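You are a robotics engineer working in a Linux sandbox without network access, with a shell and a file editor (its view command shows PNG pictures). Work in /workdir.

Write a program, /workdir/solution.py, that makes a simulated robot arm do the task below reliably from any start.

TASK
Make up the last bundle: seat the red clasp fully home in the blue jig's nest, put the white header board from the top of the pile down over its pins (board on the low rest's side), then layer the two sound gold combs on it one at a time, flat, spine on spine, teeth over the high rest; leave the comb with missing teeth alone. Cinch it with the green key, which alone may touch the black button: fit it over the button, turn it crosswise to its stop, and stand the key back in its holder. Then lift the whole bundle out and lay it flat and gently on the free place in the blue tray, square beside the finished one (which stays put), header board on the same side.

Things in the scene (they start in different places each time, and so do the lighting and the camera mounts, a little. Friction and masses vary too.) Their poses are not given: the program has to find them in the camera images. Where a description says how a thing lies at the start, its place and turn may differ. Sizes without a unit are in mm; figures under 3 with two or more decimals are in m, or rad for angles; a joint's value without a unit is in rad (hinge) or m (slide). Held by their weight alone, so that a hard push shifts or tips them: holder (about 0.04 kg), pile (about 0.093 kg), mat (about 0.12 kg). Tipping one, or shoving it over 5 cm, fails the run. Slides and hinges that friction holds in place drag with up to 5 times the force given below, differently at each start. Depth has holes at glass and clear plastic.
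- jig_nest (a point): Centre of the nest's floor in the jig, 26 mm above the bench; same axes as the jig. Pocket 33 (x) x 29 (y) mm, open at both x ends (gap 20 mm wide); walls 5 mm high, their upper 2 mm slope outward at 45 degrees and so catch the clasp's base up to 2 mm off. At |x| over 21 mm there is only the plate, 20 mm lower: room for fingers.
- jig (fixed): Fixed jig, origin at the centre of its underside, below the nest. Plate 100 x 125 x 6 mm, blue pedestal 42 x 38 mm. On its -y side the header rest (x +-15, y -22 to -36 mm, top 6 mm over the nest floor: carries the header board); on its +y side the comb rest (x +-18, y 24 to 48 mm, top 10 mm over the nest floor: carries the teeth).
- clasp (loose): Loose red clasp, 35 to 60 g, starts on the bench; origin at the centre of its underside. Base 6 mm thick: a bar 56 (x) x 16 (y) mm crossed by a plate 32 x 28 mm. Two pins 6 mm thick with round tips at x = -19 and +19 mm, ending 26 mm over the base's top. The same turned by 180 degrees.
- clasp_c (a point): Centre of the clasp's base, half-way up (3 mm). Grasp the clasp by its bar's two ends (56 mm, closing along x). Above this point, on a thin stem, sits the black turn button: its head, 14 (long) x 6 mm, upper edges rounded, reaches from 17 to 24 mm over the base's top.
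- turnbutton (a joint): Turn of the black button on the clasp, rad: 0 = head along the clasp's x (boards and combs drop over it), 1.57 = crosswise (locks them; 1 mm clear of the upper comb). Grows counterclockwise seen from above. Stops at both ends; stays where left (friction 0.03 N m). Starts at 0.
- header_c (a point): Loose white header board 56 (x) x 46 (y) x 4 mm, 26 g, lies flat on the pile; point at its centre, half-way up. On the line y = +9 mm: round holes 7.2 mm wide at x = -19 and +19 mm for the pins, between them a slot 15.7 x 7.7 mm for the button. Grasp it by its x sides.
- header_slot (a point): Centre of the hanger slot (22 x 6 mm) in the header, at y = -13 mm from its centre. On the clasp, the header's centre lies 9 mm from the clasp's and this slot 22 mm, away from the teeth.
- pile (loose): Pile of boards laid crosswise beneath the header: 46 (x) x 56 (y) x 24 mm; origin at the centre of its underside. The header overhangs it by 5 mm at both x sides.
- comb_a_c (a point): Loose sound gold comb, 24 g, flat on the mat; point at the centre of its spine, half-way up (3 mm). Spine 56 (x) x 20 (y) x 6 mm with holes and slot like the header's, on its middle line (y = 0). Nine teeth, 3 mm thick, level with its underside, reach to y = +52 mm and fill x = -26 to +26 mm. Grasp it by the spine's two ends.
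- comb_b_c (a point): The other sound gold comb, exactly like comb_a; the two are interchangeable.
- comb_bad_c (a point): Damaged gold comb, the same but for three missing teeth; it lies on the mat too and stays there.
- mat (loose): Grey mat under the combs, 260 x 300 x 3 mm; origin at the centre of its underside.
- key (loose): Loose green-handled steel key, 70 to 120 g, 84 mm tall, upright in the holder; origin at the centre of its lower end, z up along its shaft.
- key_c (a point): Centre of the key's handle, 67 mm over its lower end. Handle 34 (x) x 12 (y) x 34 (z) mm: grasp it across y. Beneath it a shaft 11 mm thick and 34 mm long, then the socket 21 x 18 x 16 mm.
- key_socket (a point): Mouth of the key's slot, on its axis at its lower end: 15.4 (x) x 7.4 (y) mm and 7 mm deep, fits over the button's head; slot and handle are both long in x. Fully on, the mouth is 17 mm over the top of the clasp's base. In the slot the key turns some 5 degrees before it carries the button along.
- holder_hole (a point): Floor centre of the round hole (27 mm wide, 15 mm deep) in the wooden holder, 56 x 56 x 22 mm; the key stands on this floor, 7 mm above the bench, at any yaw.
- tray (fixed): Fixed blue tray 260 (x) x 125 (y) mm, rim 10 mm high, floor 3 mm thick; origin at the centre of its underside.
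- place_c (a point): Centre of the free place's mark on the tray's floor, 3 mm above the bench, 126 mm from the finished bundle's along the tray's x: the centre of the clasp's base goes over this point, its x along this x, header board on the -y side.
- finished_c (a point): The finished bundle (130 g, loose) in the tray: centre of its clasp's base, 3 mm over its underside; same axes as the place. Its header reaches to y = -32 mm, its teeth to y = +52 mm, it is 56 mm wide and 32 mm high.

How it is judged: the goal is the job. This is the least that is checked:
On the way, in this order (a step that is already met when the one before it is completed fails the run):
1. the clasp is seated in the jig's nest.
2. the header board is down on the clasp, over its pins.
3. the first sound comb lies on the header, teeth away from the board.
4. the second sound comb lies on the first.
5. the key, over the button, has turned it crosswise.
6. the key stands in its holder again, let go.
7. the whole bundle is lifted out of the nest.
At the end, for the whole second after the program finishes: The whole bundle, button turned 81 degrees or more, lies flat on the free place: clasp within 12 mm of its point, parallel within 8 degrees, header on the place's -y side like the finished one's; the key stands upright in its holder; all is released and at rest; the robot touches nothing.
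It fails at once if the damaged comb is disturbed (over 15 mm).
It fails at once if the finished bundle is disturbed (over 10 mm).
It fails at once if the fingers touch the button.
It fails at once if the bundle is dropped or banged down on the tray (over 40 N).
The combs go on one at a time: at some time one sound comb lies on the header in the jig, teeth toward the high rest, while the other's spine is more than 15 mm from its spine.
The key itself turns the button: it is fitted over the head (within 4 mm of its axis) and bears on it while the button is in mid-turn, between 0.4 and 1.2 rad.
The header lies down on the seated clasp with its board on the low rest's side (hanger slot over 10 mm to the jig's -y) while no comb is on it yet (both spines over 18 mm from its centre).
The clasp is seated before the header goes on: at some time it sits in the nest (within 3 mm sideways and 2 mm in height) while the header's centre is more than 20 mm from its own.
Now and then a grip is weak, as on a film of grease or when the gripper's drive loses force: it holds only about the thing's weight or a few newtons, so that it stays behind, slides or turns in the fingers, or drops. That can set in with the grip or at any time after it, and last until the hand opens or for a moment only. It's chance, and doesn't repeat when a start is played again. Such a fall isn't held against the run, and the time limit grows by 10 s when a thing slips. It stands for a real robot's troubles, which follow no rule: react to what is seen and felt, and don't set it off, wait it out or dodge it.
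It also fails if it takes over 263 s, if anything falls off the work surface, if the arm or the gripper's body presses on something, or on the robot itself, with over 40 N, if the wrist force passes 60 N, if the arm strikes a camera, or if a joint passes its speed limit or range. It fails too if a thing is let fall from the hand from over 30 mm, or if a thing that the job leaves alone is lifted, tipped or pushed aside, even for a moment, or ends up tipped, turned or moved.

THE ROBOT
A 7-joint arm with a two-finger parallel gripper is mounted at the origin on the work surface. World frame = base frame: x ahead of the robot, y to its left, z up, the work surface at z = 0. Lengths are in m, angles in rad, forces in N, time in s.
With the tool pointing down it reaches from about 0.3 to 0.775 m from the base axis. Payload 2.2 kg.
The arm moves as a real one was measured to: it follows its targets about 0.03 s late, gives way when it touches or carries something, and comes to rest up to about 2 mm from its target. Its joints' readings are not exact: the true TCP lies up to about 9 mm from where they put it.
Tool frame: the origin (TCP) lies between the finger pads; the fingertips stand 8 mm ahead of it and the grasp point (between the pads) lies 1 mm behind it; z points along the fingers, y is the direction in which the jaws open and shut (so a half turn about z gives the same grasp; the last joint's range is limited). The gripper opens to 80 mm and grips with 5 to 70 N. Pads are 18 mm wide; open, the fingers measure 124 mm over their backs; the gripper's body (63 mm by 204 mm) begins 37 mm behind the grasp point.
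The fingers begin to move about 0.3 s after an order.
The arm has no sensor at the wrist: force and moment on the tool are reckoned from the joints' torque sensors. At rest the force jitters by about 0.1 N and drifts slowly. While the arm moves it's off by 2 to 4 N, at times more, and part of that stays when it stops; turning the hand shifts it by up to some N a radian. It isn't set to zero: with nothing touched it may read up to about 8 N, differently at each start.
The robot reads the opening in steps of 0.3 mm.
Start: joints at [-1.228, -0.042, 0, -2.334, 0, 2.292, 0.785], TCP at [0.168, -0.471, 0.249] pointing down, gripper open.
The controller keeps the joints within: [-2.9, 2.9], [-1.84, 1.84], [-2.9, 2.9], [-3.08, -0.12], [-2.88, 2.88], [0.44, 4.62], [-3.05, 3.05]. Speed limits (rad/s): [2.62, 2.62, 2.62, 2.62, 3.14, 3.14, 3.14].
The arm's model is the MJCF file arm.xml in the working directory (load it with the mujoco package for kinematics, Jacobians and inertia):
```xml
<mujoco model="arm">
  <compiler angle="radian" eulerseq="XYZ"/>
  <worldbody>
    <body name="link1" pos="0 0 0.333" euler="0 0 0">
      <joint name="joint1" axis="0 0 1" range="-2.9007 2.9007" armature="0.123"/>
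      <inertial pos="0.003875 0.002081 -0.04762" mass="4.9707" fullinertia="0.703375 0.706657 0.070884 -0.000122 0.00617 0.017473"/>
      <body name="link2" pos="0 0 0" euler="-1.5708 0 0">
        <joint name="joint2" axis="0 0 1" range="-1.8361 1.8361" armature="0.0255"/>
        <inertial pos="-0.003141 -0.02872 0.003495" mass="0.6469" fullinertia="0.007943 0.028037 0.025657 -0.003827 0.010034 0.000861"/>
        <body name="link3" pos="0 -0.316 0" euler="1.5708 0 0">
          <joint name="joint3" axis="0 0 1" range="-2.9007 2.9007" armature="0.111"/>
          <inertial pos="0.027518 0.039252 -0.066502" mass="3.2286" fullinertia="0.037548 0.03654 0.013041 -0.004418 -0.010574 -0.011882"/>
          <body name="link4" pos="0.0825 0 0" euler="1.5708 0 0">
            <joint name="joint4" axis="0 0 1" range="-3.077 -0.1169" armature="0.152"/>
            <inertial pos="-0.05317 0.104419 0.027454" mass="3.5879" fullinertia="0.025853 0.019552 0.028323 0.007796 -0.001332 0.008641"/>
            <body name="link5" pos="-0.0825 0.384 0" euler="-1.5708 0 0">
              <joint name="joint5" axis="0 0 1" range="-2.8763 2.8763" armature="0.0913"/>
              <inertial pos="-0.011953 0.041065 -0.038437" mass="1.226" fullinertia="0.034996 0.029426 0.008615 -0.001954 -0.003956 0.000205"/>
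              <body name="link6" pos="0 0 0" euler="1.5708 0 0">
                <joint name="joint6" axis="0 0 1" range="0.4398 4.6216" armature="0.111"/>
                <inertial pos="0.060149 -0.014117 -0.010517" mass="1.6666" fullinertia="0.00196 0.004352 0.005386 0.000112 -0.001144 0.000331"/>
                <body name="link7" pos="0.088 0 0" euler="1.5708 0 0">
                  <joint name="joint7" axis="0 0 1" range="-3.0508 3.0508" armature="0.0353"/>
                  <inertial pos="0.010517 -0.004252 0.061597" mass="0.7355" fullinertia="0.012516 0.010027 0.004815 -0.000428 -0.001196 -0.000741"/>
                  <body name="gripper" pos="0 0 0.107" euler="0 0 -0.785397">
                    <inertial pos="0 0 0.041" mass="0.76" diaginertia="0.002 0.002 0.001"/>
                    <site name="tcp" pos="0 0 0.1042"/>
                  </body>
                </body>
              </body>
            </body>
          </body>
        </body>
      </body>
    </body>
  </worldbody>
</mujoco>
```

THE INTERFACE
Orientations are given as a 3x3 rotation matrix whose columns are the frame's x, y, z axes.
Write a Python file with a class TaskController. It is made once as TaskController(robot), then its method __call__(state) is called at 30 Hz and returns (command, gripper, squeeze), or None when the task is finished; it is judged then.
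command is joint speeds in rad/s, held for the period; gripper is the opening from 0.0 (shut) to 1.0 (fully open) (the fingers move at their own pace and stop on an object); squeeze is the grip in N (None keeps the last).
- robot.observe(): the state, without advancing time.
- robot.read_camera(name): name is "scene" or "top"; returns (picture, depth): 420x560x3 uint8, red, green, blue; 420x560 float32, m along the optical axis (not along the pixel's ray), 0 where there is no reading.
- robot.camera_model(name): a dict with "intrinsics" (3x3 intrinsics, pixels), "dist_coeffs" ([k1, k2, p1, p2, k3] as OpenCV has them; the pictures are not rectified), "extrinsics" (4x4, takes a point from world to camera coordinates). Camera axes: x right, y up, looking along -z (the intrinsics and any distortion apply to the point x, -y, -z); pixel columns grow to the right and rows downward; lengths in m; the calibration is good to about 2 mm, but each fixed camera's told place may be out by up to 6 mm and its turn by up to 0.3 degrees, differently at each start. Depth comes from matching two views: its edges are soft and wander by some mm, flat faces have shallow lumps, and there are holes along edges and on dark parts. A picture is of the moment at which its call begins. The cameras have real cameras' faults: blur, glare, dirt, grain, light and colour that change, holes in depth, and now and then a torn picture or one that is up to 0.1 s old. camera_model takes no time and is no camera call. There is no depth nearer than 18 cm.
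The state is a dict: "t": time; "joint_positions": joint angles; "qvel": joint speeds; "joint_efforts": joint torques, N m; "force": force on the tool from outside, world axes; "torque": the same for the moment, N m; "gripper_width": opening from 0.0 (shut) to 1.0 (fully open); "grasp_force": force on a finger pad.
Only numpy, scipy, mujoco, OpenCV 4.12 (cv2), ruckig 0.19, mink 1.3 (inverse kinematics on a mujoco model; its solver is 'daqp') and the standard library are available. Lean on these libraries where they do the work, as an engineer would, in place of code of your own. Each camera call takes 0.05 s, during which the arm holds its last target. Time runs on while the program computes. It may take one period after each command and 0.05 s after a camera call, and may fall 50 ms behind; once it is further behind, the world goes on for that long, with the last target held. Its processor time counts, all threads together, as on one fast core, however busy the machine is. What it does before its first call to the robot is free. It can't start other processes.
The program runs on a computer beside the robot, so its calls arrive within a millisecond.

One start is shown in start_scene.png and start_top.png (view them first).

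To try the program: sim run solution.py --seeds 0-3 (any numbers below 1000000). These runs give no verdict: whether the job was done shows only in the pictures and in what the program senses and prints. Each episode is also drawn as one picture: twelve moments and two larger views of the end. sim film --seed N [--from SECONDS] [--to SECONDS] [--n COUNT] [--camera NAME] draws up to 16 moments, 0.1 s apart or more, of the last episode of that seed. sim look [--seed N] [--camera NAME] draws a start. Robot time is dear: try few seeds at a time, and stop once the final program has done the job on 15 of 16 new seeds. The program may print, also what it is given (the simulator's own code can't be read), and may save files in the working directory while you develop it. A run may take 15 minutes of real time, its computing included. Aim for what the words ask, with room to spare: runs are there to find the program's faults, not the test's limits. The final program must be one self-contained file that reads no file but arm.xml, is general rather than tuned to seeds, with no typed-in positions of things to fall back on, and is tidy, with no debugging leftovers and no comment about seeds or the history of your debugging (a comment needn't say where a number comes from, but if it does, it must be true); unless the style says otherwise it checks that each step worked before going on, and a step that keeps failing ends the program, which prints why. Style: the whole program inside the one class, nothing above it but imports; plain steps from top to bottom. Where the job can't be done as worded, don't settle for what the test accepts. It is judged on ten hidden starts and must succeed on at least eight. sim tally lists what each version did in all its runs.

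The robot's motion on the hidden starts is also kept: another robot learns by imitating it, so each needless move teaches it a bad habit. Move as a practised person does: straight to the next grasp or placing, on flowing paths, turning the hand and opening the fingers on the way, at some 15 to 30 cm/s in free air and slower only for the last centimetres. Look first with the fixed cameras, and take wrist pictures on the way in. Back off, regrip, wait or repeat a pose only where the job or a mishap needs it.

View /workdir/start_scene.png

View /workdir/start_top.png

```bash
cd /workdir; ls -la; sim --help; sim run --help; sim look --help; sim film --help; nproc; python -V; python -c "import matplotlib, PIL"
```

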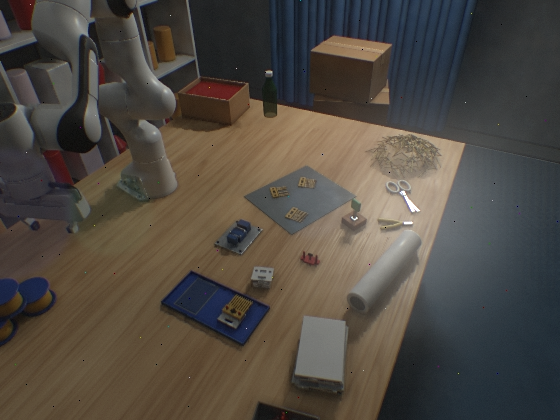

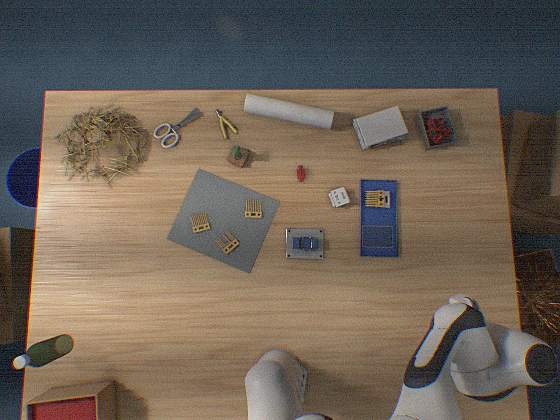

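```text
total 812
drwxr-xr-x  3 agent agent   4096 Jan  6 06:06 .
drwxr-xr-x 23 root  root    4096 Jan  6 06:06 ..
-rw-r--r--  1 agent agent   2539 Jan  1  1970 arm.xml
drwxr-xr-x  2 agent agent   4096 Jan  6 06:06 pics
-rw-r--r--  1 agent agent 320427 Jan  1  1970 start_scene.png
-rw-r--r--  1 agent agent 490211 Jan  1  1970 start_top.png
usage: sim [-h] {run,look,film,tally} ...

positional arguments:
  {run,look,film,tally}

options:
  -h, --help            show this help message and exit
usage: sim run [-h] [--seeds SEEDS] [--film] program

positional arguments:
  program

options:
  -h, --help     show this help message and exit
  --seeds SEEDS
  --film
usage: sim look [-h] [--seed SEED] [--camera CAMERA]

options:
  -h, --help       show this help message and exit
  --seed SEED
  --camera CAMERA
usage: sim film [-h] [--seed SEED] [--from START] [--to STOP] [--n N]
                [--camera CAMERA]

options:
  -h, --help       show this help message and exit
  --seed SEED
  --from START
  --to STOP
  --n N
  --camera CAMERA
4
Python 3.13.15
Traceback (most recent call last):
  File "<string>", line 1, in <module>
    import matplotlib, PIL
ModuleNotFoundError: No module named 'matplotlib'
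```

```bash
cd /workdir; mkdir -p dev data; cat > dev/grab.py <<'E'
import numpy as np, pickle, time, os
class TaskController:
    def __init__(s, robot):
        s.r=robot
    def __call__(s, st):
        d={'st':st}
        for c in ('top','scene'):
            d[c+'_m']=s.r.camera_model(c)
            d[c]=[s.r.read_camera(c) for i in range(8)]
        n=len([f for f in os.listdir('/workdir/data') if f.startswith('g')])
        pickle.dump(d,open('/workdir/data/g%d.pkl'%int(abs(d['top_m']['extrinsics'][0][3])*1e7),'wb'))
        print('id',int(abs(d['top_m']['extrinsics'][0][3])*1e7)); print(st,d['top_m'],d['scene_m'],s.r.observe()['t'])
        return None
E
time sim run dev/grab.py --seeds 0-1; ls data pics
```

```text
seed 0: ran (2.1 s)
  peaks (forces smoothed over 0.04 s; joint_speed as a share of its limit): {'wrist_N': 0.04, 'joint_speed': 0.0}
  printed:
    id 115420
    {'t': 0.0, 'joint_positions': array([-1.22810978e+00, -4.24633465e-02,  1.28802001e-04, -2.33576841e+00,
           -4.65847019e-06,  2.29225381e+00,  7.85418097e-01]), 'qvel': array([-0.00139166, -0.00086689, -0.00110981, -0.00019473,  0.00066357,
            0.00230345,  0.00039801]), 'joint_efforts': array([ -1.94055183, -29.68748459,  -1.96042564,  24.54975612,
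             0.21144641,   3.52402287,   0.07545948]), 'force': array([ 2.73228788,  2.98894633, -4.86215762]), 'torque': array([ 0.49783421, -0.22660357,  0.13834928]), 'grasp_force': 0.0, 'gripper_width': 1.0008819875776398} {'intrinsics': array([[361.9,   0. , 279.5],
           [  0. , 361.9, 209.5],
           [  0. ,   0. ,   1. ]]), 'dist_coeffs': array([-0.,  0.,  0.,  0.,  0.]), 'extrinsics': array([[-0.00730581, -0.99997175,  0.00176924, -0.01154208],
           [ 0.98560369, -0.00690195,  0.16893117, -0.53817333],
           [-0.16891418,  0.00297795,  0.98562626, -1.12337361],
           [ 0.        ,  0.        ,  0.        ,  1.        ]])} {'intrinsics': array([[403.4275    ,   0.        , 281.775     ],
           [  0.        , 403.29916667, 209.22583333],
           [  0.        ,   0.        ,   1.        ]]), 'dist_coeffs': array([ 7.630e-03, -4.988e-02, -9.000e-05, -4.700e-04,  3.309e-02]), 'extrinsics': array([[ 8.89052587e-01,  4.57804854e-01,  4.61923454e-04,
            -4.63450720e-01],
           [-2.97513776e-01,  5.77001396e-01,  7.60627992e-01,
             1.03368892e-01],
           [ 3.47952657e-01, -6.76375712e-01,  6.49187835e-01,
            -1.48808868e+00],
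           [ 0.00000000e+00,  0.00000000e+00,  0.00000000e+00,
             1.00000000e+00]])} 0.8
seed 1: ran (2.1 s)
  peaks (forces smoothed over 0.04 s; joint_speed as a share of its limit): {'wrist_N': 0.04, 'joint_speed': 0.0}
  printed:
    id 103645
    {'t': 0.0, 'joint_positions': array([-1.22809806e+00, -4.24526080e-02,  1.12460990e-04, -2.33578008e+00,
           -1.34843729e-06,  2.29228480e+00,  7.85394937e-01]), 'qvel': array([-0.00118826, -0.00035033,  0.00154394,  0.00100858,  0.00083817,
            0.00124765,  0.00079651]), 'joint_efforts': array([  0.86134786, -27.62744306,   0.82857172,  20.81880949,
             0.50616455,   2.17023312,  -0.10506635]), 'force': array([-0.17997156, -4.46258915, -1.29729721]), 'torque': array([ 0.00361283, -0.00262709, -0.03197864]), 'grasp_force': 0.0, 'gripper_width': 1.0008819875776398} {'intrinsics': array([[361.9,   0. , 279.5],
           [  0. , 361.9, 209.5],
           [  0. ,   0. ,   1. ]]), 'dist_coeffs': array([-0.,  0.,  0.,  0.,  0.]), 'extrinsics': array([[-1.98757211e-02, -9.99793075e-01, -4.33157327e-03,
             1.03645912e-02],
           [ 9.83951096e-01, -2.03288305e-02,  1.77276563e-01,
            -5.34062870e-01],
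           [-1.77327936e-01, -7.38556759e-04,  9.84151542e-01,
            -1.14260744e+00],
           [ 0.00000000e+00,  0.00000000e+00,  0.00000000e+00,
             1.00000000e+00]])} {'intrinsics': array([[403.4275    ,   0.        , 281.775     ],
           [  0.        , 403.29916667, 209.22583333],
           [  0.        ,   0.        ,   1.        ]]), 'dist_coeffs': array([ 7.630e-03, -4.988e-02, -9.000e-05, -4.700e-04,  3.309e-02]), 'extrinsics': array([[ 0.89156376,  0.45283495,  0.00738666, -0.46876389],
           [-0.28702928,  0.55235096,  0.78263824,  0.09537278],
           [ 0.35032592, -0.69989208,  0.62243299, -1.47878262],
           [ 0.        ,  0.        ,  0.        ,  1.        ]])} 0.8
2 run
data:
g103645.pkl
g115420.pkl

pics:

real	0m32.134s
user	0m0.068s
sys	0m0.026s
```

```bash
cd /workdir; cat > dev/v1.py <<'E'
import pickle,numpy as np,cv2,sys
d=pickle.load(open(sys.argv[1],'rb'))
for c,(x0,x1,y0,y1) in (('top',(150,420,125,290)),('scene',(140,410,165,350))):
    im=np.mean([f[0] for f in d[c]],0)
    D=np.array([f[1] for f in d[c]]); D[D==0]=np.nan
    print(c,'noise',np.median(np.std([f[0] for f in d[c]],0)),np.nanmedian(np.nanstd(D,0)[y0:y1,x0:x1]),[f[0].mean().round(1) for f in d[c]])
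    D=np.nanmean(D,0)
    m=d[c+'_m'];K=m['intrinsics'];T=np.linalg.inv(m['extrinsics']);print(T[:3,3])
    v,u=np.mgrid[:420,:560]
    n=cv2.undistortPoints(np.stack([u,v],-1).reshape(-1,1,2).astype(float),K,m['dist_coeffs']).reshape(420,560,2)
    P=np.stack([n[...,0]*D,-n[...,1]*D,-D],-1)@T[:3,:3].T+T[:3,3]
    z=np.nan_to_num(P[...,2],nan=-1)
    zc=cv2.applyColorMap(np.clip((z+.01)/.05*255,0,255).astype('u1'),cv2.COLORMAP_TURBO)
    a=cv2.resize(im[y0:y1,x0:x1,::-1].astype('u1'),None,fx=5,fy=5,interpolation=cv2.INTER_CUBIC)
    b=cv2.resize(zc[y0:y1,x0:x1],None,fx=5,fy=5,interpolation=cv2.INTER_NEAREST)
    cv2.imwrite('pics/%s.png'%c,np.vstack([a,b]))
E
python dev/v1.py data/g115420.pkl 2>/dev/null
```

View /workdir/pics/top.png

View /workdir/pics/scene.png

```text
top noise 1.996089927833914 0.0030331535 [np.float64(114.8), np.float64(115.6), np.float64(110.5), np.float64(114.8), np.float64(115.7), np.float64(114.6), np.float64(112.0), np.float64(114.8)]
[ 0.34058755 -0.01191086  1.1981612 ]
scene noise 8.73122986755016 0.0025086117 [np.float64(89.0), np.float64(92.5), np.float64(88.2), np.float64(89.0), np.float64(87.6), np.float64(88.8), np.float64(88.0), np.float64(87.7)]
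[ 0.96057014 -0.85398105  0.88763787]
```

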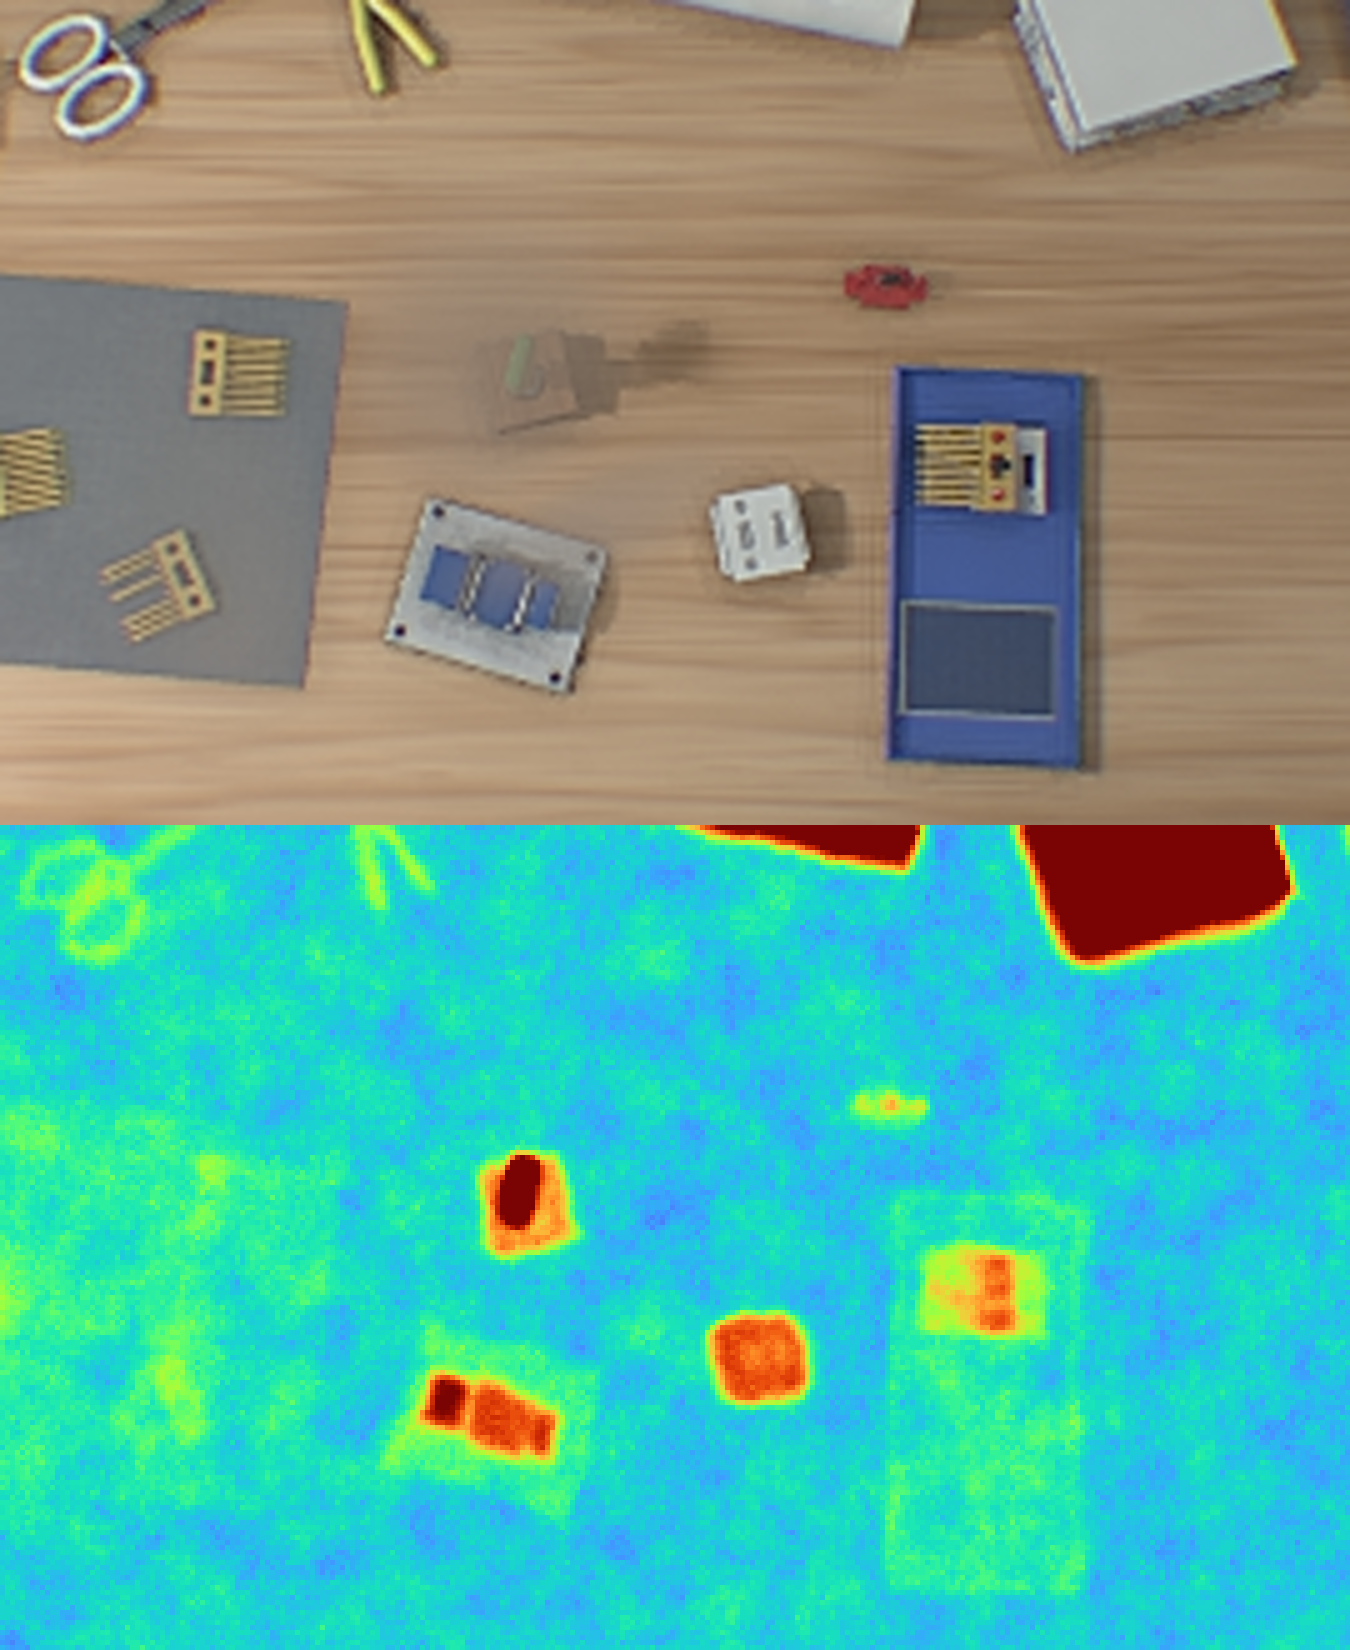

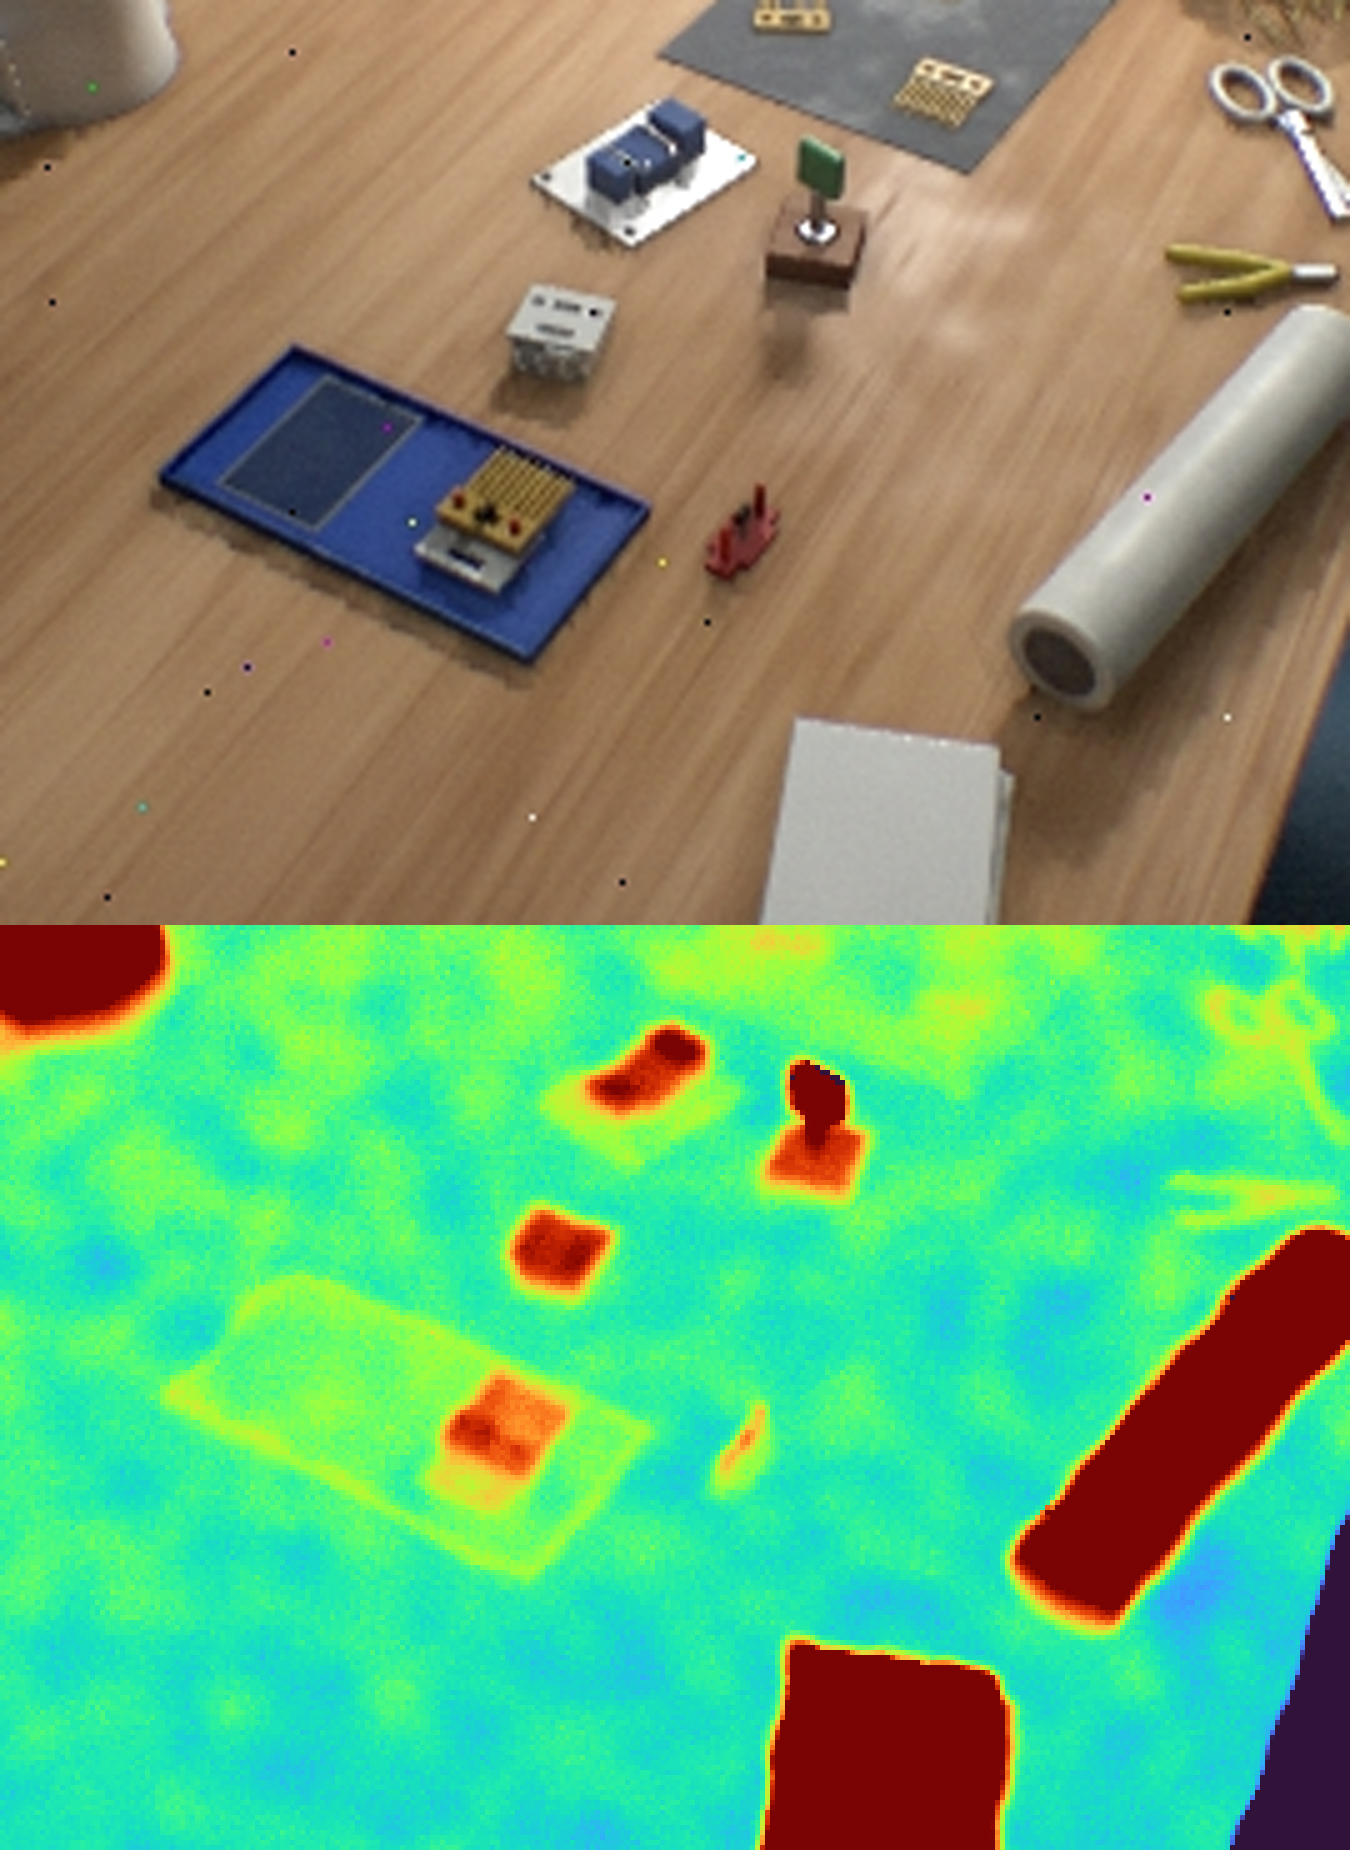

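```bash
cd /workdir; mv data/g115420.pkl data/s0.pkl; mv data/g103645.pkl data/s1.pkl; time sim run dev/grab.py --seeds 2-11 > /tmp/o.txt; grep -E "^seed|id " /tmp/o.txt | paste - - | awk '{gsub(":","",$2); system("mv data/g"$NF".pkl data/s"$2".pkl")}'; ls data
cat > dev/v2.py <<'E'
import pickle,numpy as np,cv2,sys
for c,(x0,x1,y0,y1) in (('top',(120,440,110,310)),('scene',(110,430,150,350))):
    L=[]
    for i in range(12):
        d=pickle.load(open('data/s%d.pkl'%i,'rb'))
        im=np.mean([f[0] for f in d[c]],0)
        L.append(cv2.resize(im[y0:y1,x0:x1,::-1].astype('u1'),None,fx=2,fy=2,interpolation=cv2.INTER_CUBIC))
    cv2.imwrite('pics/%s.png'%c,np.vstack([np.hstack(L[i:i+3]) for i in range(0,12,3)]))
E
python dev/v2.py
```

View /workdir/pics/top.png

View /workdir/pics/scene.png

```text
s0.pkl
s1.pkl
s10.pkl
s11.pkl
s2.pkl
s3.pkl
s4.pkl
s5.pkl
s6.pkl
s7.pkl
s8.pkl
s9.pkl

real	1m27.570s
user	0m0.071s
sys	0m0.021s
```

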